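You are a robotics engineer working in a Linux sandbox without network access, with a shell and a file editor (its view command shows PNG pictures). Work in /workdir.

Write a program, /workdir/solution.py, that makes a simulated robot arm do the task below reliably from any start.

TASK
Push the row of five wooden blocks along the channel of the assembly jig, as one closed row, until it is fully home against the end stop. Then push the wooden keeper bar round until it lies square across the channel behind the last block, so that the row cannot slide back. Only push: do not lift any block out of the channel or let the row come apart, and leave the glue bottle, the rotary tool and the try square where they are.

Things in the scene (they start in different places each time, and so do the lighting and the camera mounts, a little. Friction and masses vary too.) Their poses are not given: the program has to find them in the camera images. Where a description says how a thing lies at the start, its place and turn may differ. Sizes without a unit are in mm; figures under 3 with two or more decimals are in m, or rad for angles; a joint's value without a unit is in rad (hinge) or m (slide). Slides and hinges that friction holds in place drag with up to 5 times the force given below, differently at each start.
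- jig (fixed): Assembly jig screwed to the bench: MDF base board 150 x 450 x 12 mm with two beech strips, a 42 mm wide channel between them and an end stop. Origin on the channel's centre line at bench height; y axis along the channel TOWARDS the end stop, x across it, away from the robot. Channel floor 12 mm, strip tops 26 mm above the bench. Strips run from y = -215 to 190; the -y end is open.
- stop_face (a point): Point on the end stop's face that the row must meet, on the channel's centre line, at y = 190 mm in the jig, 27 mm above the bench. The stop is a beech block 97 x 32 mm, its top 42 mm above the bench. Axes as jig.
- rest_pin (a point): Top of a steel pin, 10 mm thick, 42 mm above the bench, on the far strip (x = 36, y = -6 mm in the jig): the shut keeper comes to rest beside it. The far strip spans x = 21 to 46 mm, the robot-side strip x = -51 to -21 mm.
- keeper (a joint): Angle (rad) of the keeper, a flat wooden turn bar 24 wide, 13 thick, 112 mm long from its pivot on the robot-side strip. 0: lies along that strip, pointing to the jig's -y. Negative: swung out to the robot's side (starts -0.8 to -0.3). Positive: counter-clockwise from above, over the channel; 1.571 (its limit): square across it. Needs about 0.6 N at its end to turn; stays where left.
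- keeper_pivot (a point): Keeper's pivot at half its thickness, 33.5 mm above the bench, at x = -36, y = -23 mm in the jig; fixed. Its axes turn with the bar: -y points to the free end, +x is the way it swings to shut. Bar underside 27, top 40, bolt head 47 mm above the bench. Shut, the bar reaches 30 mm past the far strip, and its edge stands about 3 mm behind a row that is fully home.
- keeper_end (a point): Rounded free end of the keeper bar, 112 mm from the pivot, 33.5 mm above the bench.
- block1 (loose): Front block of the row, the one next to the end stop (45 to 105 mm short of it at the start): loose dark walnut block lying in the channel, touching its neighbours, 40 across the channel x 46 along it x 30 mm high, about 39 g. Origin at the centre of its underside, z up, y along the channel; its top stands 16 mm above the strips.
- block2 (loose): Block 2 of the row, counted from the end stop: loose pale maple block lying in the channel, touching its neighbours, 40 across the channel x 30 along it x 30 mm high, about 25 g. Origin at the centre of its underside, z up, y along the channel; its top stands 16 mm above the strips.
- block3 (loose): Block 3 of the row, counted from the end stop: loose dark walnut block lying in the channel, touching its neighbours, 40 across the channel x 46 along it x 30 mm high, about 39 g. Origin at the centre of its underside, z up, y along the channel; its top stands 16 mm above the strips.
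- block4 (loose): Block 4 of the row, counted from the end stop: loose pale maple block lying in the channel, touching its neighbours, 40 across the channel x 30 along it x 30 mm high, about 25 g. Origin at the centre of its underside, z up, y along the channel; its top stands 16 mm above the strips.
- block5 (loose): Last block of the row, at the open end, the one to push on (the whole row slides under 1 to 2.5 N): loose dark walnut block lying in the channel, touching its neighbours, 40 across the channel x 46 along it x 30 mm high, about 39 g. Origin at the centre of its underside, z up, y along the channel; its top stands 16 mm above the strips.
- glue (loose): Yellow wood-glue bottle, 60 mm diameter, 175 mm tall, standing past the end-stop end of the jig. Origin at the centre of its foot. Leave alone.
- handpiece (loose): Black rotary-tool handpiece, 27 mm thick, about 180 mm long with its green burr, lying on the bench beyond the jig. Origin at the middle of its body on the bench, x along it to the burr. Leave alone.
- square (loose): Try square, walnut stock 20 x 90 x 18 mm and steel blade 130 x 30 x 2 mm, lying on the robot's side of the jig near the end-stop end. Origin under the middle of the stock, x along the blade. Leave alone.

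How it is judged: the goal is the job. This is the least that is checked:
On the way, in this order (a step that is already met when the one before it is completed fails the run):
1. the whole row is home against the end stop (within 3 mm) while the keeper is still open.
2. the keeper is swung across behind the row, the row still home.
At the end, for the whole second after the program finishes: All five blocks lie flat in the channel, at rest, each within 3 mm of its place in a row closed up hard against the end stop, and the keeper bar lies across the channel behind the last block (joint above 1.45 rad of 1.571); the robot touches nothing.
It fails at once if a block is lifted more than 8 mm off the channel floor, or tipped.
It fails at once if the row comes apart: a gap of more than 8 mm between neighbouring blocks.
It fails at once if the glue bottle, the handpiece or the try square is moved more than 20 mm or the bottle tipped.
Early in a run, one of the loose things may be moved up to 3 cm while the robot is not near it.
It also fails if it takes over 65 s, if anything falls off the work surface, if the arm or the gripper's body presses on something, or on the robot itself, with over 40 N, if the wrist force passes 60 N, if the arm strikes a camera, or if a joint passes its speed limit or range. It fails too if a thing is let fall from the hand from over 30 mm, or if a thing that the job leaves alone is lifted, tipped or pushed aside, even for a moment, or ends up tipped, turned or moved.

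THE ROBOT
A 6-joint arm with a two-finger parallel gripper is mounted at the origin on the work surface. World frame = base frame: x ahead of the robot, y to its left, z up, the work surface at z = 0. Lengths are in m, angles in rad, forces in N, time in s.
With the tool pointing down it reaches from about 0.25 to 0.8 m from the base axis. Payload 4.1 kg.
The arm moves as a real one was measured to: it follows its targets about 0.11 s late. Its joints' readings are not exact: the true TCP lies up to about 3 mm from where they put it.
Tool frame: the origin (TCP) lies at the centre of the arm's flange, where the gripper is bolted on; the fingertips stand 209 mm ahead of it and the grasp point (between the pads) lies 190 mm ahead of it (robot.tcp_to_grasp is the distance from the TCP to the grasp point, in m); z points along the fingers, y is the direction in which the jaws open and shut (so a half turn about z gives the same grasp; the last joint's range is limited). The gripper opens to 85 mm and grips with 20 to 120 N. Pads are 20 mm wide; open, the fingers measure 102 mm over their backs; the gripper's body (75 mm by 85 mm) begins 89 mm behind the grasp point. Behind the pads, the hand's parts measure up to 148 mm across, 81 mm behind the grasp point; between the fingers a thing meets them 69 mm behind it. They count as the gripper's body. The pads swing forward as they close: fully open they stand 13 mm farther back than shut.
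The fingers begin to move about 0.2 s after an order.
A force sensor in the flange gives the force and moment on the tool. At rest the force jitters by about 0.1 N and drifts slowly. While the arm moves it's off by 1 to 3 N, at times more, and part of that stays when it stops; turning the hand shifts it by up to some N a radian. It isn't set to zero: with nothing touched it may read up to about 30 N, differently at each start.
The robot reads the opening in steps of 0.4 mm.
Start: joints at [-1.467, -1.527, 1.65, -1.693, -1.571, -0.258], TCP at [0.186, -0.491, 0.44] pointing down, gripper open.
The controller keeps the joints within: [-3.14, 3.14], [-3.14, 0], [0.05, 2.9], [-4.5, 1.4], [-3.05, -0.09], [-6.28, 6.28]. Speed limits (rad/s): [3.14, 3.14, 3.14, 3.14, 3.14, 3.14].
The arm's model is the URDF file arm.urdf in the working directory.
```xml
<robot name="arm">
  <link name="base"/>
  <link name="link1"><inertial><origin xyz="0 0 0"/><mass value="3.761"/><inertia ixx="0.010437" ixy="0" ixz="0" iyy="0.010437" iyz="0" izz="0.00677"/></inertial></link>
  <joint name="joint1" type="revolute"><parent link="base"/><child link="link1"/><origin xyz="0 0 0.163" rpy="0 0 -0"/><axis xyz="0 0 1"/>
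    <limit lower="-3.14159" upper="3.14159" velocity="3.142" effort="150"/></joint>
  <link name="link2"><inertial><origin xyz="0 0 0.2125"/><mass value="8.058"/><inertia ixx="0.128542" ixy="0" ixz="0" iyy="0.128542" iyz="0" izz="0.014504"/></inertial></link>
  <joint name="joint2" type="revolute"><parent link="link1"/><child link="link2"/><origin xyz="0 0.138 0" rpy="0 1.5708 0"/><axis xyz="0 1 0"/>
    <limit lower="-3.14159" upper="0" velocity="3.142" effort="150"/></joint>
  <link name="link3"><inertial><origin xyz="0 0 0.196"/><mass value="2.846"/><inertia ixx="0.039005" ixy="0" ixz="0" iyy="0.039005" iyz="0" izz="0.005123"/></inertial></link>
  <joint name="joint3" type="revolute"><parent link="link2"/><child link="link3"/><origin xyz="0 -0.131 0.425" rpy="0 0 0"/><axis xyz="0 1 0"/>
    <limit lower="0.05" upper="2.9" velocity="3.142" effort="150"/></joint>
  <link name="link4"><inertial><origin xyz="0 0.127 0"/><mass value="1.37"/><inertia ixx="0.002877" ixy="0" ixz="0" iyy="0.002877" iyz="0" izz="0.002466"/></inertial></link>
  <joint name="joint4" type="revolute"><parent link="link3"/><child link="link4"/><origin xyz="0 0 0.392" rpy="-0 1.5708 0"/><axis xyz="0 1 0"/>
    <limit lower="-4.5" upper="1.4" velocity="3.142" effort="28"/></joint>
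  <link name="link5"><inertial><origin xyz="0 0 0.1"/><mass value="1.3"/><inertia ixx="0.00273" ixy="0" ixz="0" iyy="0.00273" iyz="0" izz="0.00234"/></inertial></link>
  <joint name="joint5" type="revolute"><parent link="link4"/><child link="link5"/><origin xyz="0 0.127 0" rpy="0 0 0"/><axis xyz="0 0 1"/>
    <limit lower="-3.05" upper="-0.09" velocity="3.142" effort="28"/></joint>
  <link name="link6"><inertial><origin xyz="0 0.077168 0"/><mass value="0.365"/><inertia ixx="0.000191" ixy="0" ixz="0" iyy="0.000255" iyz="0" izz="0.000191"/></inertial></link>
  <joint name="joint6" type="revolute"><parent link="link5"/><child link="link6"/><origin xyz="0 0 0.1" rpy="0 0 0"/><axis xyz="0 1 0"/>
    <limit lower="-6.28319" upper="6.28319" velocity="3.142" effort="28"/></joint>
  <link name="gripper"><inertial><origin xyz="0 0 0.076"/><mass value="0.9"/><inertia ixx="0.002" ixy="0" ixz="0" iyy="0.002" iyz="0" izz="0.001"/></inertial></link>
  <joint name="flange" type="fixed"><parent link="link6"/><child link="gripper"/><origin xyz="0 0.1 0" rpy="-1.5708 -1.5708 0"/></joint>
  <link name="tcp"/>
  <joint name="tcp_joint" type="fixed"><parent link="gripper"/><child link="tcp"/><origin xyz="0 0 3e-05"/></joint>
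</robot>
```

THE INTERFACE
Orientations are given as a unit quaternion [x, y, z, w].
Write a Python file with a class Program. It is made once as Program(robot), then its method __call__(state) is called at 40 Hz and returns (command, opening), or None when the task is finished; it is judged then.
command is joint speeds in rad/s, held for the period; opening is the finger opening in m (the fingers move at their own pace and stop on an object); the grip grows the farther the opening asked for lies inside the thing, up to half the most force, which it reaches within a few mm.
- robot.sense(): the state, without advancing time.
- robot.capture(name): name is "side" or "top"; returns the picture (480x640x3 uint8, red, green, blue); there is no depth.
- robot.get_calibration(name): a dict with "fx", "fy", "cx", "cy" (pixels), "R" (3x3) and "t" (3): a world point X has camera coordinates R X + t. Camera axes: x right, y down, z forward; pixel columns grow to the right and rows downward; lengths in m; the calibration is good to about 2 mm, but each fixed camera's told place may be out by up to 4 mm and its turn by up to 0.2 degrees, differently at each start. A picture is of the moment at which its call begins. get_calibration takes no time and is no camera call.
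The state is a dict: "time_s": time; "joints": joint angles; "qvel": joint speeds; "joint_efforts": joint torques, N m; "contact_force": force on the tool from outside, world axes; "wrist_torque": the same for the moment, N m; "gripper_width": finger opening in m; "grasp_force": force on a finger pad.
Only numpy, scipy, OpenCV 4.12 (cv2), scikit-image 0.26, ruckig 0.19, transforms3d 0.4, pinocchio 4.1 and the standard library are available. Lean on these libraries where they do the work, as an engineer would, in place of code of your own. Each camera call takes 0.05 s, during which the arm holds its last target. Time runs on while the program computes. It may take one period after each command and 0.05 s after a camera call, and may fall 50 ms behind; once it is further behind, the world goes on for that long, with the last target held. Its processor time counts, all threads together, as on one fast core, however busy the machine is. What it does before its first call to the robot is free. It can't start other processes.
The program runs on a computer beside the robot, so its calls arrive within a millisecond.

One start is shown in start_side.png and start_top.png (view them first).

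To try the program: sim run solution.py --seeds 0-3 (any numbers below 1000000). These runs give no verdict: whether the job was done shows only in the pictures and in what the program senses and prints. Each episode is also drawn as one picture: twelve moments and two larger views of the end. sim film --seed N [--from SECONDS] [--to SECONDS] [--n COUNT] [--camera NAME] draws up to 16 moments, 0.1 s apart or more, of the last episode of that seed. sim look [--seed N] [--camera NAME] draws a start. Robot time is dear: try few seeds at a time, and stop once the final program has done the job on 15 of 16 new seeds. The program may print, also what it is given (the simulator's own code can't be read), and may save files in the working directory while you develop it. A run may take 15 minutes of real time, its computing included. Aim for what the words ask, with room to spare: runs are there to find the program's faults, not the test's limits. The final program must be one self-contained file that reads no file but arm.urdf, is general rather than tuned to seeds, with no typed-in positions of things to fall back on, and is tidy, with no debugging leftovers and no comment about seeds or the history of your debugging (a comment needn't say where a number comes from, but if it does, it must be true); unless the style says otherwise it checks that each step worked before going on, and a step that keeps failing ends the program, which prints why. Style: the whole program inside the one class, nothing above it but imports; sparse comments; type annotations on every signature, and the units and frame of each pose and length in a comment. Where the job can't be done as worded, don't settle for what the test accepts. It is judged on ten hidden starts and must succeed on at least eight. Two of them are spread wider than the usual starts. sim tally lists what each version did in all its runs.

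View /workdir/start_side.png

View /workdir/start_top.png

```bash
cd /workdir; ls -la; sim --help; cat arm.urdf | head -50; nproc; python -V
```

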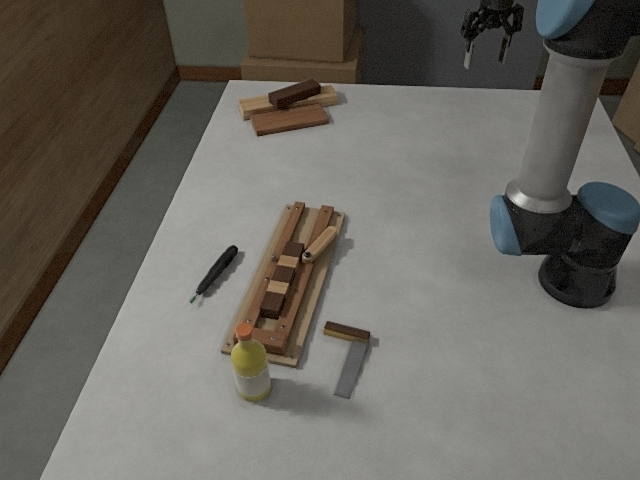

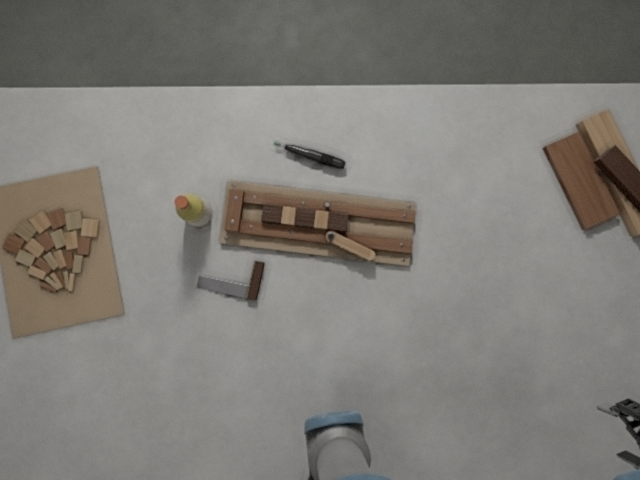

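```text
total 744
drwxr-xr-x  3 agent agent   4096 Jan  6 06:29 .
drwxr-xr-x 23 root  root    4096 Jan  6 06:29 ..
-rw-r--r--  1 agent agent   2852 Jan  1  1970 arm.urdf
drwxr-xr-x  2 agent agent   4096 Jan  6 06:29 pics
-rw-r--r--  1 agent agent 403949 Jan  1  1970 start_side.png
-rw-r--r--  1 agent agent 338427 Jan  1  1970 start_top.png
usage: sim [-h] {run,look,film,tally} ...

positional arguments:
  {run,look,film,tally}

options:
  -h, --help            show this help message and exit
<robot name="arm">
  <link name="base"/>
  <link name="link1"><inertial><origin xyz="0 0 0"/><mass value="3.761"/><inertia ixx="0.010437" ixy="0" ixz="0" iyy="0.010437" iyz="0" izz="0.00677"/></inertial></link>
  <joint name="joint1" type="revolute"><parent link="base"/><child link="link1"/><origin xyz="0 0 0.163" rpy="0 0 -0"/><axis xyz="0 0 1"/>
    <limit lower="-3.14159" upper="3.14159" velocity="3.142" effort="150"/></joint>
  <link name="link2"><inertial><origin xyz="0 0 0.2125"/><mass value="8.058"/><inertia ixx="0.128542" ixy="0" ixz="0" iyy="0.128542" iyz="0" izz="0.014504"/></inertial></link>
  <joint name="joint2" type="revolute"><parent link="link1"/><child link="link2"/><origin xyz="0 0.138 0" rpy="0 1.5708 0"/><axis xyz="0 1 0"/>
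    <limit lower="-3.14159" upper="0" velocity="3.142" effort="150"/></joint>
  <link name="link3"><inertial><origin xyz="0 0 0.196"/><mass value="2.846"/><inertia ixx="0.039005" ixy="0" ixz="0" iyy="0.039005" iyz="0" izz="0.005123"/></inertial></link>
  <joint name="joint3" type="revolute"><parent link="link2"/><child link="link3"/><origin xyz="0 -0.131 0.425" rpy="0 0 0"/><axis xyz="0 1 0"/>
    <limit lower="0.05" upper="2.9" velocity="3.142" effort="150"/></joint>
  <link name="link4"><inertial><origin xyz="0 0.127 0"/><mass value="1.37"/><inertia ixx="0.002877" ixy="0" ixz="0" iyy="0.002877" iyz="0" izz="0.002466"/></inertial></link>
  <joint name="joint4" type="revolute"><parent link="link3"/><child link="link4"/><origin xyz="0 0 0.392" rpy="-0 1.5708 0"/><axis xyz="0 1 0"/>
    <limit lower="-4.5" upper="1.4" velocity="3.142" effort="28"/></joint>
  <link name="link5"><inertial><origin xyz="0 0 0.1"/><mass value="1.3"/><inertia ixx="0.00273" ixy="0" ixz="0" iyy="0.00273" iyz="0" izz="0.00234"/></inertial></link>
  <joint name="joint5" type="revolute"><parent link="link4"/><child link="link5"/><origin xyz="0 0.127 0" rpy="0 0 0"/><axis xyz="0 0 1"/>
    <limit lower="-3.05" upper="-0.09" velocity="3.142" effort="28"/></joint>
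  <link name="link6"><inertial><origin xyz="0 0.077168 0"/><mass value="0.365"/><inertia ixx="0.000191" ixy="0" ixz="0" iyy="0.000255" iyz="0" izz="0.000191"/></inertial></link>
  <joint name="joint6" type="revolute"><parent link="link5"/><child link="link6"/><origin xyz="0 0 0.1" rpy="0 0 0"/><axis xyz="0 1 0"/>
    <limit lower="-6.28319" upper="6.28319" velocity="3.142" effort="28"/></joint>
  <link name="gripper"><inertial><origin xyz="0 0 0.076"/><mass value="0.9"/><inertia ixx="0.002" ixy="0" ixz="0" iyy="0.002" iyz="0" izz="0.001"/></inertial></link>
  <joint name="flange" type="fixed"><parent link="link6"/><child link="gripper"/><origin xyz="0 0.1 0" rpy="-1.5708 -1.5708 0"/></joint>
  <link name="tcp"/>
  <joint name="tcp_joint" type="fixed"><parent link="gripper"/><child link="tcp"/><origin xyz="0 0 3e-05"/></joint>
</robot>4
Python 3.13.15
```

```bash
cd /workdir; for c in run look film tally; do sim $c --help; done; ls pics; sim look --seed 1; ls pics; python -c "import cv2,pinocchio,ruckig,scipy;print('ok')"
```

```text
usage: sim run [-h] [--seeds SEEDS] [--film] program

positional arguments:
  program

options:
  -h, --help     show this help message and exit
  --seeds SEEDS
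  --film
usage: sim look [-h] [--seed SEED] [--camera CAMERA]

options:
  -h, --help       show this help message and exit
  --seed SEED
  --camera CAMERA
usage: sim film [-h] [--seed SEED] [--from START] [--to STOP] [--n N]
                [--camera CAMERA]

options:
  -h, --help       show this help message and exit
  --seed SEED
  --from START
  --to STOP
  --n N
  --camera CAMERA
usage: sim tally [-h] [program]

positional arguments:
  program

options:
  -h, --help  show this help message and exit
picture: /workdir/pics/look_1.png
look_1.png
ok
```

```bash
cd /workdir; mkdir -p data; cat > grab.py <<'E'
import numpy as np, pickle, glob, time
class Program:
    def __init__(s, robot): s.r=robot
    def __call__(s, st):
        d={n:(s.r.capture(n), s.r.get_calibration(n)) for n in ('top','side')}
        d['top2']=s.r.capture('top'); d['st']=st
        k=f'{time.time():.3f}'
        pickle.dump(d,open(f'/workdir/data/g_{k}.pkl','wb'))
        print(k,d['top'][1],d['side'][1],st,s.r.tcp_to_grasp, dir(s.r))
        return None
E
sim run grab.py --seeds 0-7; ls data
```

View /workdir/pics/look_1.png

```text
seed 0: ran (1.45 s)
  peaks (forces smoothed over 0.04 s; joint_speed as a share of its limit): {'wrist_N': 0.02, 'joint_speed': 0.0}
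  printed:
    1799217054.761 {'fx': 516.8562698277201, 'fy': 516.8562698277201, 'cx': 319.810789719949, 'cy': 243.17365378203485, 'R': array([[-0.0059199 , -0.99998016,  0.00215247],
           [-0.99432956,  0.00565787, -0.10619183],
           [ 0.10617755, -0.00276891, -0.99434333]]), 't': array([0.03092269, 0.56386624, 1.13722577])} {'fx': 548.7873909790266, 'fy': 548.7873909790266, 'cx': 315.6667780731866, 'cy': 248.698959506363, 'R': array([[-0.98591363, -0.16668825,  0.01376018],
           [-0.12601732,  0.68621778, -0.71639709],
           [ 0.1099725 , -0.70803968, -0.69755707]]), 't': array([0.55929516, 0.09122181, 1.14041268])} {'time_s': 0.0, 'joints': array([-1.467108, -1.527096,  1.649604, -1.6932  , -1.5708  , -0.258108]), 'qvel': array([ 8.97190197e-04, -3.41367361e-04, -6.68344279e-04, -8.41763474e-04,
           -9.08655700e-04, -4.34866438e-05]), 'joint_efforts': array([ 1.22187984e-02, -2.48535204e+01, -2.29734630e+01, -2.54179574e+00,
           -6.79183597e-03,  6.58470503e-03]), 'contact_force': array([  6.98161462,  12.88525621, -21.54877699]), 'wrist_torque': array([ 0.42962451, -0.03321267,  0.12090234]), 'grasp_force': 0.0, 'gripper_width': 0.085306} 0.1897 ['MotionError', '__class__', '__delattr__', '__dict__', '__dir__', '__doc__', '__eq__', '__format__', '__ge__', '__getattribute__', '__getstate__', '__gt__', '__hash__', '__init__', '__init_subclass__', '__le__', '__lt__', '__module__', '__ne__', '__new__', '__reduce__', '__reduce_ex__', '__repr__', '__setattr__', '__sizeof__', '__str__', '__subclasshook__', '__weakref__', 'capture', 'get_calibration', 'sense', 'tcp_to_grasp']
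seed 1: ran (1.45 s)
  peaks (forces smoothed over 0.04 s; joint_speed as a share of its limit): {'wrist_N': 0.02, 'joint_speed': 0.0}
  printed:
    1799217051.742 {'fx': 516.8562698277201, 'fy': 516.8562698277201, 'cx': 319.810789719949, 'cy': 243.17365378203485, 'R': array([[-2.01386640e-02, -9.99795659e-01, -1.75353034e-03],
           [-9.93118987e-01,  2.02064941e-02, -1.15353266e-01],
           [ 1.15365128e-01, -5.81596406e-04, -9.93322983e-01]]), 't': array([0.05137777, 0.56127687, 1.15613601])} {'fx': 548.7873909790266, 'fy': 548.7873909790266, 'cx': 315.6667780731866, 'cy': 248.698959506363, 'R': array([[-0.99088792, -0.13371808, -0.01614345],
           [-0.0826879 ,  0.69854947, -0.71076814],
           [ 0.10631955, -0.7029567 , -0.70324109]]), 't': array([0.5610401 , 0.05700999, 1.16284153])} {'time_s': 0.0, 'joints': array([-1.467096, -1.527096,  1.649604, -1.6932  , -1.5708  , -0.258096]), 'qvel': array([ 7.05018917e-05,  2.41390239e-04, -4.92025915e-04, -3.93977959e-04,
            1.39175981e-03,  9.99604152e-04]), 'joint_efforts': array([ 1.57800424e-02, -2.48750552e+01, -2.29653350e+01, -2.53935689e+00,
            1.13554711e-02,  1.53087790e-02]), 'contact_force': array([  1.77146098, -12.66420271,  -5.56690476]), 'wrist_torque': array([0.04393135, 0.00619655, 0.02322733]), 'grasp_force': 0.0, 'gripper_width': 0.085306} 0.1897 ['MotionError', '__class__', '__delattr__', '__dict__', '__dir__', '__doc__', '__eq__', '__format__', '__ge__', '__getattribute__', '__getstate__', '__gt__', '__hash__', '__init__', '__init_subclass__', '__le__', '__lt__', '__module__', '__ne__', '__new__', '__reduce__', '__reduce_ex__', '__repr__', '__setattr__', '__sizeof__', '__str__', '__subclasshook__', '__weakref__', 'capture', 'get_calibration', 'sense', 'tcp_to_grasp']
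seed 2: ran (1.45 s)
  peaks (forces smoothed over 0.04 s; joint_speed as a share of its limit): {'wrist_N': 0.02, 'joint_speed': 0.0}
  printed:
    1799217054.155 {'fx': 516.8562698277201, 'fy': 516.8562698277201, 'cx': 319.810789719949, 'cy': 243.17365378203485, 'R': array([[ 0.01486927, -0.99952845,  0.02686603],
           [-0.99381553, -0.0177307 , -0.10961898],
           [ 0.11004364, -0.02506992, -0.99361054]]), 't': array([0.01944013, 0.56643072, 1.16218303])} {'fx': 548.7873909790266, 'fy': 548.7873909790266, 'cx': 315.6667780731866, 'cy': 248.698959506363, 'R': array([[-0.98493935, -0.17287778,  0.00278341],
           [-0.1234579 ,  0.69192589, -0.71133446],
           [ 0.12104801, -0.70096493, -0.70284817]]), 't': array([0.57160473, 0.0937941 , 1.1718191 ])} {'time_s': 0.0, 'joints': array([-1.467096, -1.527096,  1.649604, -1.6932  , -1.5708  , -0.258096]), 'qvel': array([-7.85760953e-05, -5.04994308e-04,  1.28903078e-03,  8.71004300e-05,
            8.12504869e-04, -9.22513948e-04]), 'joint_efforts': array([ 1.22777941e-02, -2.48895311e+01, -2.29741048e+01, -2.54212312e+00,
           -5.30169861e-03, -1.18138121e-02]), 'contact_force': array([ -0.52676613,  -4.51316541, -18.5937892 ]), 'wrist_torque': array([ 0.10559698, -0.27804403,  0.0666363 ]), 'grasp_force': 0.0, 'gripper_width': 0.085306} 0.1897 ['MotionError', '__class__', '__delattr__', '__dict__', '__dir__', '__doc__', '__eq__', '__format__', '__ge__', '__getattribute__', '__getstate__', '__gt__', '__hash__', '__init__', '__init_subclass__', '__le__', '__lt__', '__module__', '__ne__', '__new__', '__reduce__', '__reduce_ex__', '__repr__', '__setattr__', '__sizeof__', '__str__', '__subclasshook__', '__weakref__', 'capture', 'get_calibration', 'sense', 'tcp_to_grasp']
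seed 3: ran (1.45 s)
  peaks (forces smoothed over 0.04 s; joint_speed as a share of its limit): {'wrist_N': 0.02, 'joint_speed': 0.0}
  printed:
    1799217054.061 {'fx': 516.8562698277201, 'fy': 516.8562698277201, 'cx': 319.810789719949, 'cy': 243.17365378203485, 'R': array([[ 0.02328864, -0.99968484, -0.00937335],
           [-0.99647026, -0.02245533, -0.08088743],
           [ 0.08065145,  0.01122403, -0.99667917]]), 't': array([0.04265411, 0.5458582 , 1.17701462])} {'fx': 548.7873909790266, 'fy': 548.7873909790266, 'cx': 315.6667780731866, 'cy': 248.698959506363, 'R': array([[-0.98690949, -0.16110952,  0.00730615],
           [-0.11448639,  0.66796322, -0.7353353 ],
           [ 0.11358928, -0.72654584, -0.67766409]]), 't': array([0.54395602, 0.10046128, 1.15545688])} {'time_s': 0.0, 'joints': array([-1.467096, -1.527096,  1.649604, -1.6932  , -1.570788, -0.258096]), 'qvel': array([-0.00027545,  0.00062795,  0.00065965,  0.00032507, -0.00014802,
           -0.00064178]), 'joint_efforts': array([-1.46715875e-03, -2.49138522e+01, -2.29778045e+01, -2.52369887e+00,
            2.44782811e-03, -2.33930102e-03]), 'contact_force': array([6.19753844, 0.23874672, 1.09377072]), 'wrist_torque': array([-0.01765193, -0.07832855,  0.06029958]), 'grasp_force': 0.0, 'gripper_width': 0.085306} 0.1897 ['MotionError', '__class__', '__delattr__', '__dict__', '__dir__', '__doc__', '__eq__', '__format__', '__ge__', '__getattribute__', '__getstate__', '__gt__', '__hash__', '__init__', '__init_subclass__', '__le__', '__lt__', '__module__', '__ne__', '__new__', '__reduce__', '__reduce_ex__', '__repr__', '__setattr__', '__sizeof__', '__str__', '__subclasshook__', '__weakref__', 'capture', 'get_calibration', 'sense', 'tcp_to_grasp']
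seed 4: ran (1.45 s)
  peaks (forces smoothed over 0.04 s; joint_speed as a share of its limit): {'wrist_N': 0.02, 'joint_speed': 0.0}
  printed:
    1799217058.279 {'fx': 516.8562698277201, 'fy': 516.8562698277201, 'cx': 319.810789719949, 'cy': 243.17365378203485, 'R': array([[ 0.0133109 , -0.99981065, -0.01419423],
           [-0.99288607, -0.01153626, -0.11850812],
           [ 0.11832194,  0.01567071, -0.99285162]]), 't': array([0.03949544, 0.56729609, 1.15800271])} {'fx': 548.7873909790266, 'fy': 548.7873909790266, 'cx': 315.6667780731866, 'cy': 248.698959506363, 'R': array([[-0.99376384, -0.11142955,  0.0041084 ],
           [-0.08209152,  0.70618939, -0.70324784],
           [ 0.07546128, -0.69919954, -0.7109329 ]]), 't': array([0.53834822, 0.07387354, 1.17041043])} {'time_s': 0.0, 'joints': array([-1.467096, -1.527096,  1.649604, -1.6932  , -1.5708  , -0.258096]), 'qvel': array([ 0.00016874,  0.00031374,  0.00018879, -0.00087784, -0.00046362,
            0.00024088]), 'joint_efforts': array([ 9.41379763e-03, -2.49022731e+01, -2.29778781e+01, -2.53561064e+00,
           -1.99884043e-02, -8.97091732e-03]), 'contact_force': array([-15.72329506,  -1.55491763,  -4.61819153]), 'wrist_torque': array([-0.07462615,  0.43064702,  0.13293726]), 'grasp_force': 0.0, 'gripper_width': 0.085306} 0.1897 ['MotionError', '__class__', '__delattr__', '__dict__', '__dir__', '__doc__', '__eq__', '__format__', '__ge__', '__getattribute__', '__getstate__', '__gt__', '__hash__', '__init__', '__init_subclass__', '__le__', '__lt__', '__module__', '__ne__', '__new__', '__reduce__', '__reduce_ex__', '__repr__', '__setattr__', '__sizeof__', '__str__', '__subclasshook__', '__weakref__', 'capture', 'get_calibration', 'sense', 'tcp_to_grasp']
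seed 5: ran (1.45 s)
  peaks (forces smoothed over 0.04 s; joint_speed as a share of its limit): {'wrist_N': 0.02, 'joint_speed': 0.0}
  printed:
    1799217061.687 {'fx': 516.8562698277201, 'fy': 516.8562698277201, 'cx': 319.810789719949, 'cy': 243.17365378203485, 'R': array([[-0.01482554, -0.99974184,  0.0172181 ],
           [-0.99477599,  0.01300812, -0.10124979],
           [ 0.10099967, -0.01862924, -0.99471203]]), 't': array([0.03887351, 0.55299281, 1.15538849])} {'fx': 548.7873909790266, 'fy': 548.7873909790266, 'cx': 315.6667780731866, 'cy': 248.698959506363, 'R': array([[-0.98962562, -0.1423023 , -0.01977859],
           [-0.0843608 ,  0.68699381, -0.7217498 ],
           [ 0.11629442, -0.71259355, -0.6918714 ]]), 't': array([0.55489308, 0.08104825, 1.1594636 ])} {'time_s': 0.0, 'joints': array([-1.467096, -1.527108,  1.649604, -1.693212, -1.5708  , -0.258108]), 'qvel': array([ 6.24232201e-04,  1.29231545e-03, -5.39990518e-05, -1.41121271e-03,
            4.56580656e-04, -6.22828067e-05]), 'joint_efforts': array([ 1.10382038e-02, -2.49323718e+01, -2.29943269e+01, -2.52804145e+00,
           -2.43960764e-02,  7.66138053e-03]), 'contact_force': array([  2.72667483, -15.07490199,  -3.02783696]), 'wrist_torque': array([-1.04614524, -0.10369597, -0.4421281 ]), 'grasp_force': 0.0, 'gripper_width': 0.085306} 0.1897 ['MotionError', '__class__', '__delattr__', '__dict__', '__dir__', '__doc__', '__eq__', '__format__', '__ge__', '__getattribute__', '__getstate__', '__gt__', '__hash__', '__init__', '__init_subclass__', '__le__', '__lt__', '__module__', '__ne__', '__new__', '__reduce__', '__reduce_ex__', '__repr__', '__setattr__', '__sizeof__', '__str__', '__subclasshook__', '__weakref__', 'capture', 'get_calibration', 'sense', 'tcp_to_grasp']
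seed 6: ran (1.45 s)
  peaks (forces smoothed over 0.04 s; joint_speed as a share of its limit): {'wrist_N': 0.02, 'joint_speed': 0.0}
  printed:
    1799217064.053 {'fx': 516.8562698277201, 'fy': 516.8562698277201, 'cx': 319.810789719949, 'cy': 243.17365378203485, 'R': array([[ 1.19262315e-02, -9.99927396e-01,  1.72290924e-03],
           [-9.95944780e-01, -1.20323535e-02, -8.91583898e-02],
           [ 8.91726471e-02, -6.52598858e-04, -9.96015970e-01]]), 't': array([0.01910762, 0.5679724 , 1.15959142])} {'fx': 548.7873909790266, 'fy': 548.7873909790266, 'cx': 315.6667780731866, 'cy': 248.698959506363, 'R': array([[-0.98882286, -0.14803695,  0.01773182],
           [-0.11493031,  0.68106671, -0.72314532],
           [ 0.09497568, -0.71710055, -0.69046827]]), 't': array([0.54210806, 0.10590379, 1.15555348])} {'time_s': 0.0, 'joints': array([-1.467108, -1.527108,  1.649604, -1.6932  , -1.570812, -0.258096]), 'qvel': array([-0.00034687,  0.00106134,  0.00061689, -0.00097223, -0.00029485,
            0.00033007]), 'joint_efforts': array([ 4.30716371e-03, -2.49040064e+01, -2.29751913e+01, -2.52022084e+00,
            1.04150875e-02,  7.35917140e-03]), 'contact_force': array([-6.50583933, 17.31634895,  1.88352488]), 'wrist_torque': array([ 0.53378943,  0.2441579 , -0.50760004]), 'grasp_force': 0.0, 'gripper_width': 0.085306} 0.1897 ['MotionError', '__class__', '__delattr__', '__dict__', '__dir__', '__doc__', '__eq__', '__format__', '__ge__', '__getattribute__', '__getstate__', '__gt__', '__hash__', '__init__', '__init_subclass__', '__le__', '__lt__', '__module__', '__ne__', '__new__', '__reduce__', '__reduce_ex__', '__repr__', '__setattr__', '__sizeof__', '__str__', '__subclasshook__', '__weakref__', 'capture', 'get_calibration', 'sense', 'tcp_to_grasp']
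seed 7: ran (1.45 s)
  peaks (forces smoothed over 0.04 s; joint_speed as a share of its limit): {'wrist_N': 0.02, 'joint_speed': 0.0}
  printed:
    1799217064.186 {'fx': 516.8562698277201, 'fy': 516.8562698277201, 'cx': 319.810789719949, 'cy': 243.17365378203485, 'R': array([[ 0.02883105, -0.99949428, -0.01341504],
           [-0.99274738, -0.02706429, -0.11713313],
           [ 0.11671082,  0.01669482, -0.99302561]]), 't': array([0.03618887, 0.56036144, 1.13856855])} {'fx': 548.7873909790266, 'fy': 548.7873909790266, 'cx': 315.6667780731866, 'cy': 248.698959506363, 'R': array([[-0.99025897, -0.13773032, -0.02043354],
           [-0.08501454,  0.71429962, -0.69465717],
           [ 0.11027103, -0.68615335, -0.71905068]]), 't': array([0.54797571, 0.04686082, 1.1523862 ])} {'time_s': 0.0, 'joints': array([-1.467108, -1.527096,  1.649604, -1.693212, -1.5708  , -0.258108]), 'qvel': array([-1.77317192e-04,  7.58127854e-05,  5.91984137e-04, -2.36563165e-04,
            1.07940295e-03, -7.34508302e-04]), 'joint_efforts': array([ 8.98737349e-03, -2.48854909e+01, -2.29885022e+01, -2.50455926e+00,
           -1.78851507e-02, -2.28226072e-02]), 'contact_force': array([  3.67266483, -12.12979028,   1.27970172]), 'wrist_torque': array([-0.27308866, -0.10385895, -0.1285049 ]), 'grasp_force': 0.0, 'gripper_width': 0.085306} 0.1897 ['MotionError', '__class__', '__delattr__', '__dict__', '__dir__', '__doc__', '__eq__', '__format__', '__ge__', '__getattribute__', '__getstate__', '__gt__', '__hash__', '__init__', '__init_subclass__', '__le__', '__lt__', '__module__', '__ne__', '__new__', '__reduce__', '__reduce_ex__', '__repr__', '__setattr__', '__sizeof__', '__str__', '__subclasshook__', '__weakref__', 'capture', 'get_calibration', 'sense', 'tcp_to_grasp']
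8 run
g_1799217051.742.pkl
g_1799217054.061.pkl
g_1799217054.155.pkl
g_1799217054.761.pkl
g_1799217058.279.pkl
g_1799217061.687.pkl
g_1799217064.053.pkl
g_1799217064.186.pkl
```

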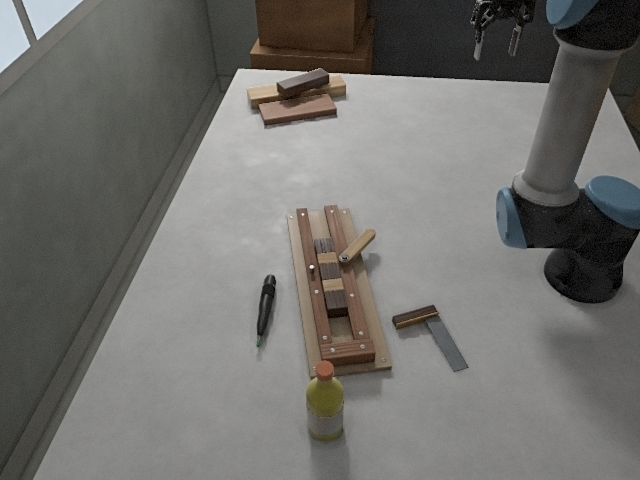

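```bash
cd /workdir; cd data; i=0; for k in 054.761 051.742 054.155 054.061 058.279 061.687 064.053 064.186; do mv g_1799217$k.pkl s$i.pkl; i=$((i+1)); done; cd ..
cat > view.py <<'E'
import numpy as np,pickle,cv2
def rect(img,c,z,x0=.35,x1=.80,y0=-.35,y1=.40,r=.001):
    xs=np.arange(x1,x0,-r);ys=np.arange(y1,y0,-r)
    X,Y=np.meshgrid(xs,ys,indexing='ij');P=np.stack([X,Y,X*0+z],-1)@c['R'].T+c['t']
    return cv2.remap(img,(c['fx']*P[...,0]/P[...,2]+c['cx']).astype('f4'),(c['fy']*P[...,1]/P[...,2]+c['cy']).astype('f4'),cv2.INTER_CUBIC)
if __name__=='__main__':
  for cam in('top','side'):
    o=[rect(*pickle.load(open(f'data/s{i}.pkl','rb'))[cam],.026) for i in range(8)]
    cv2.imwrite(f'pics/m_{cam}.png',np.vstack([np.hstack(o[i:i+2]) for i in range(0,8,2)])[...,::-1])
  d=pickle.load(open('data/s0.pkl','rb'))
  for cam in ('top','side'): print(-d[cam][1]['R'].T@d[cam][1]['t'])
  print((d['top'][0].astype(float)-d['top2']).std())
E
python view.py
```

View /workdir/pics/m_top.png

View /workdir/pics/m_side.png

```text
[0.44010409 0.03088066 1.19060429]
[0.43749821 0.83808733 0.85315796]
1.9745987436412717
```

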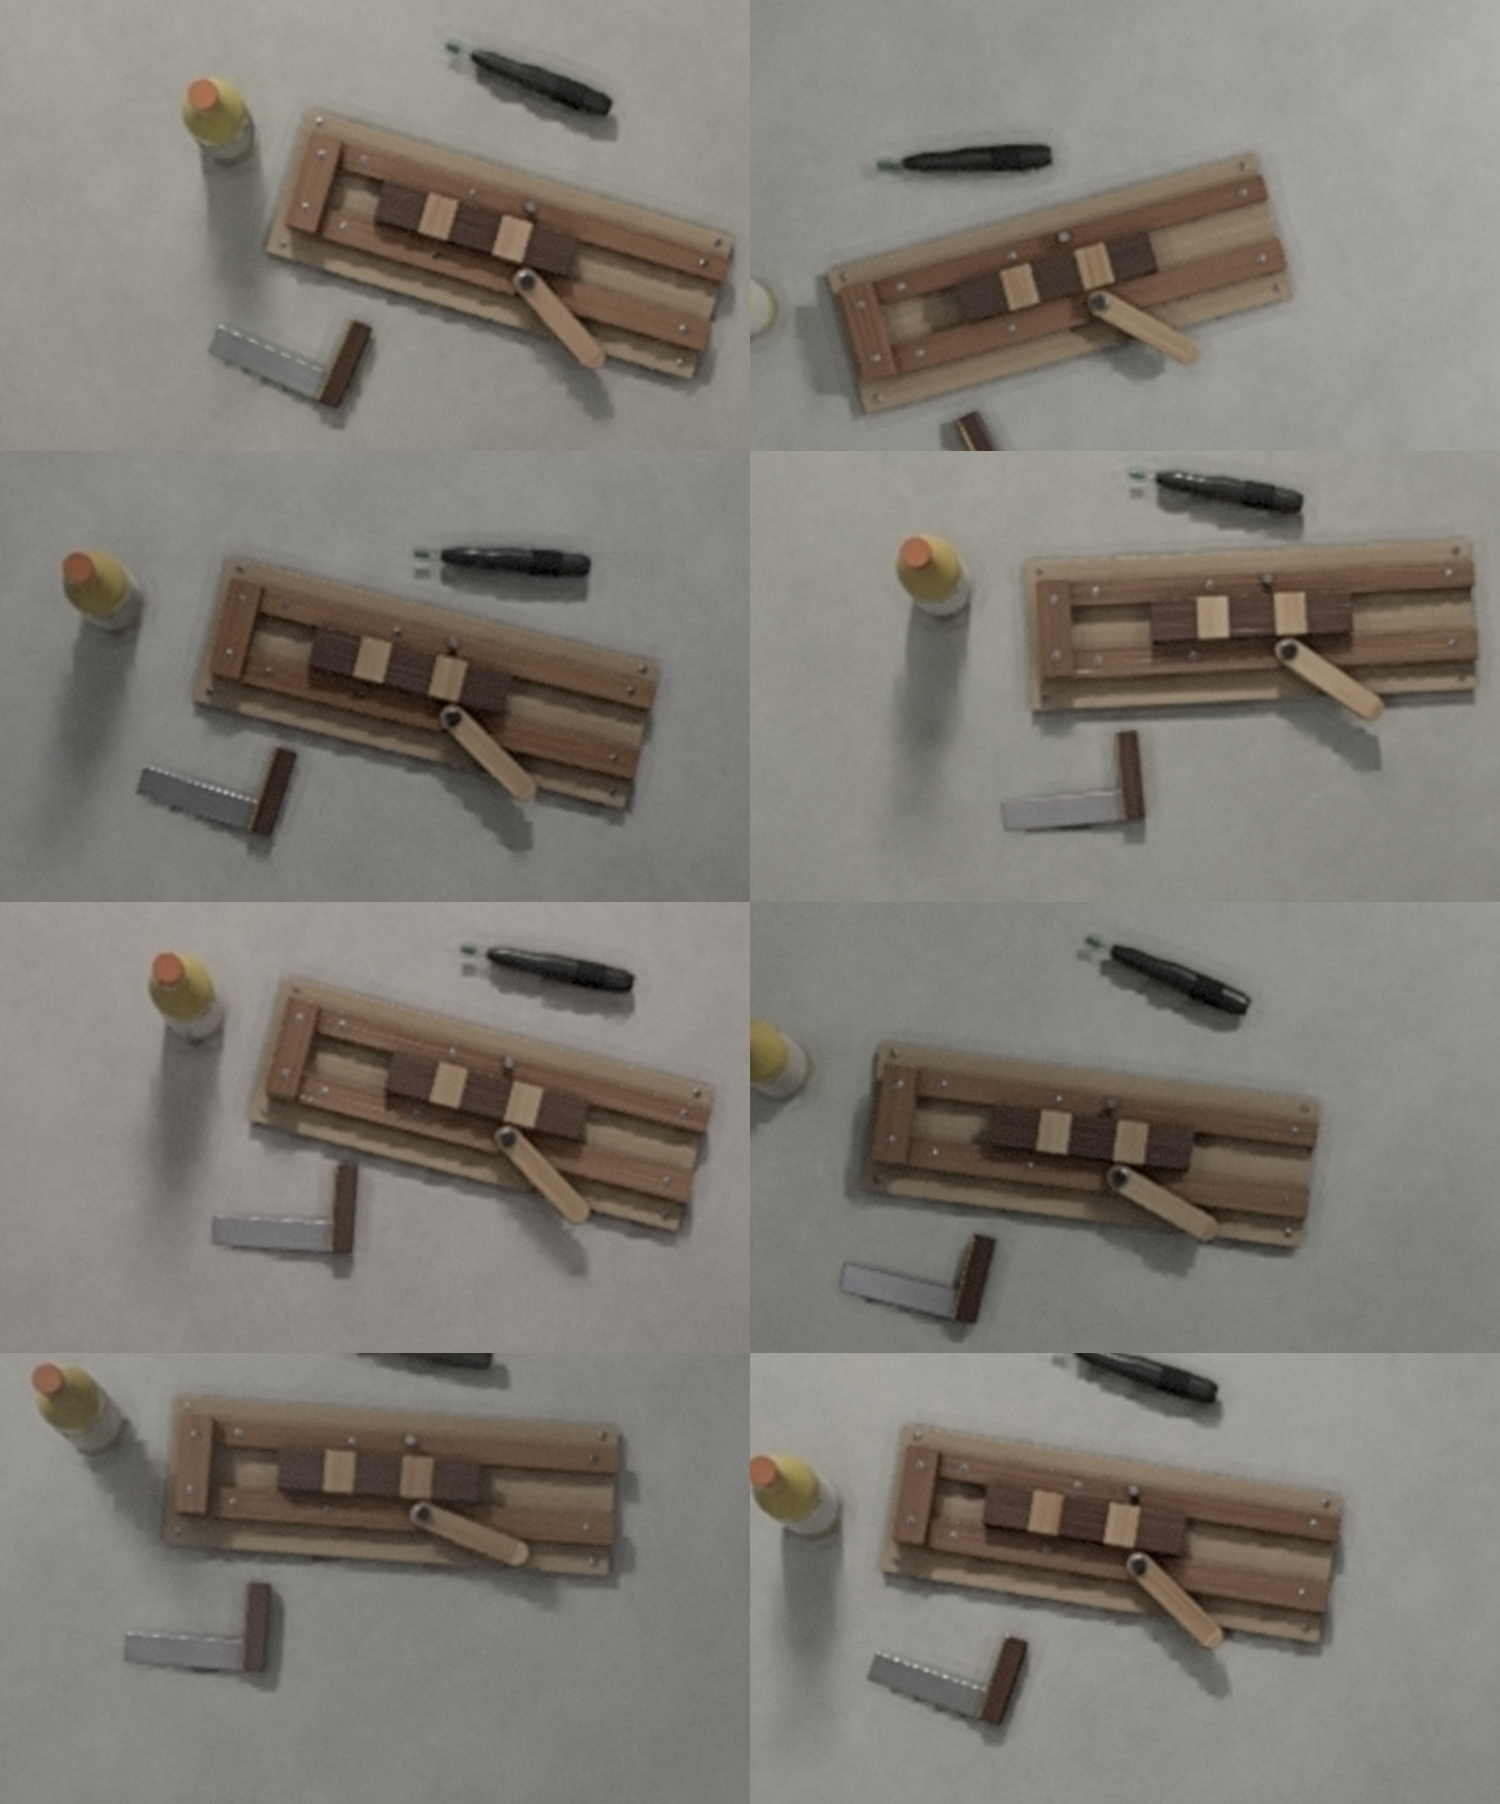

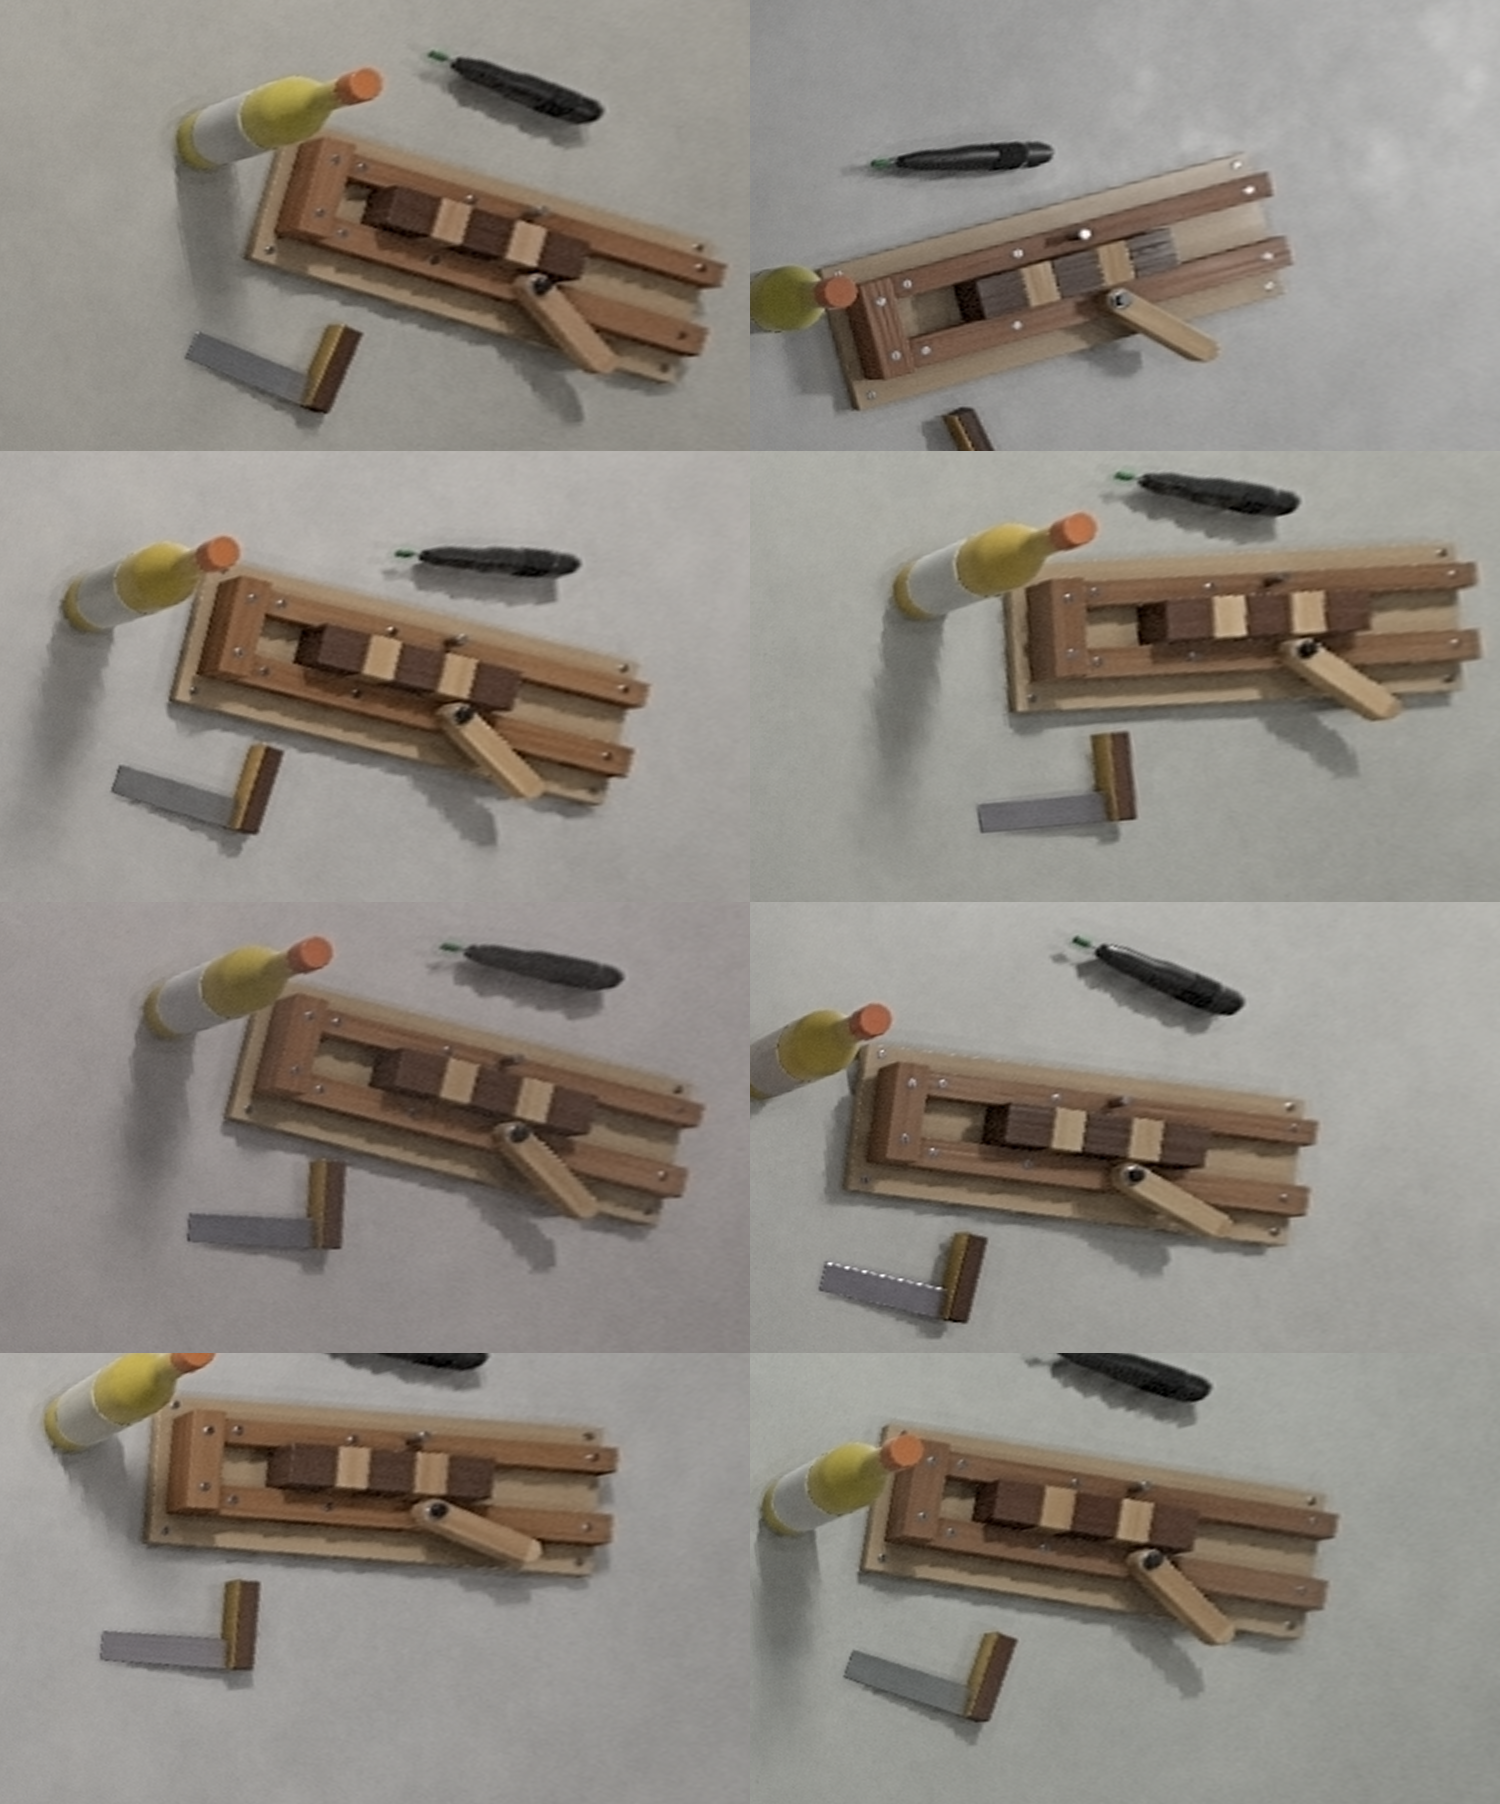

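```bash
cd /workdir; cat > v2.py <<'E'
import numpy as np,pickle,cv2
from view import rect
o=[]
for i in (3,1,4,5):
  d=pickle.load(open(f'data/s{i}.pkl','rb'))
  im=rect(*d['top'],.026,x0=.38,x1=.72).astype('f4')+4
  L=np.log(im)
  a=L[...,0]-L[...,1]; b=L[...,1]-L[...,2]; l=L.mean(-1)
  o.append(np.hstack([np.clip((a+.05)*500,0,255),np.clip((b+.05)*500,0,255),np.clip((l-3)*110,0,255)]))
cv2.imwrite('pics/f.png',cv2.resize(np.vstack(o),None,fx=.8,fy=.8))
d=pickle.load(open(f'data/s3.pkl','rb'))
im=rect(*d['top'],.012,x0=.5,x1=.74,y0=-.37,y1=.16,r=.00033)
cv2.imwrite('pics/z.png',im[...,::-1])
E
python v2.py
```

View /workdir/pics/f.png

View /workdir/pics/z.png

```text
[ WARN:0@0.395] global loadsave.cpp:1063 imwrite_ Unsupported depth image for selected encoder is fallbacked to CV_8U.
```

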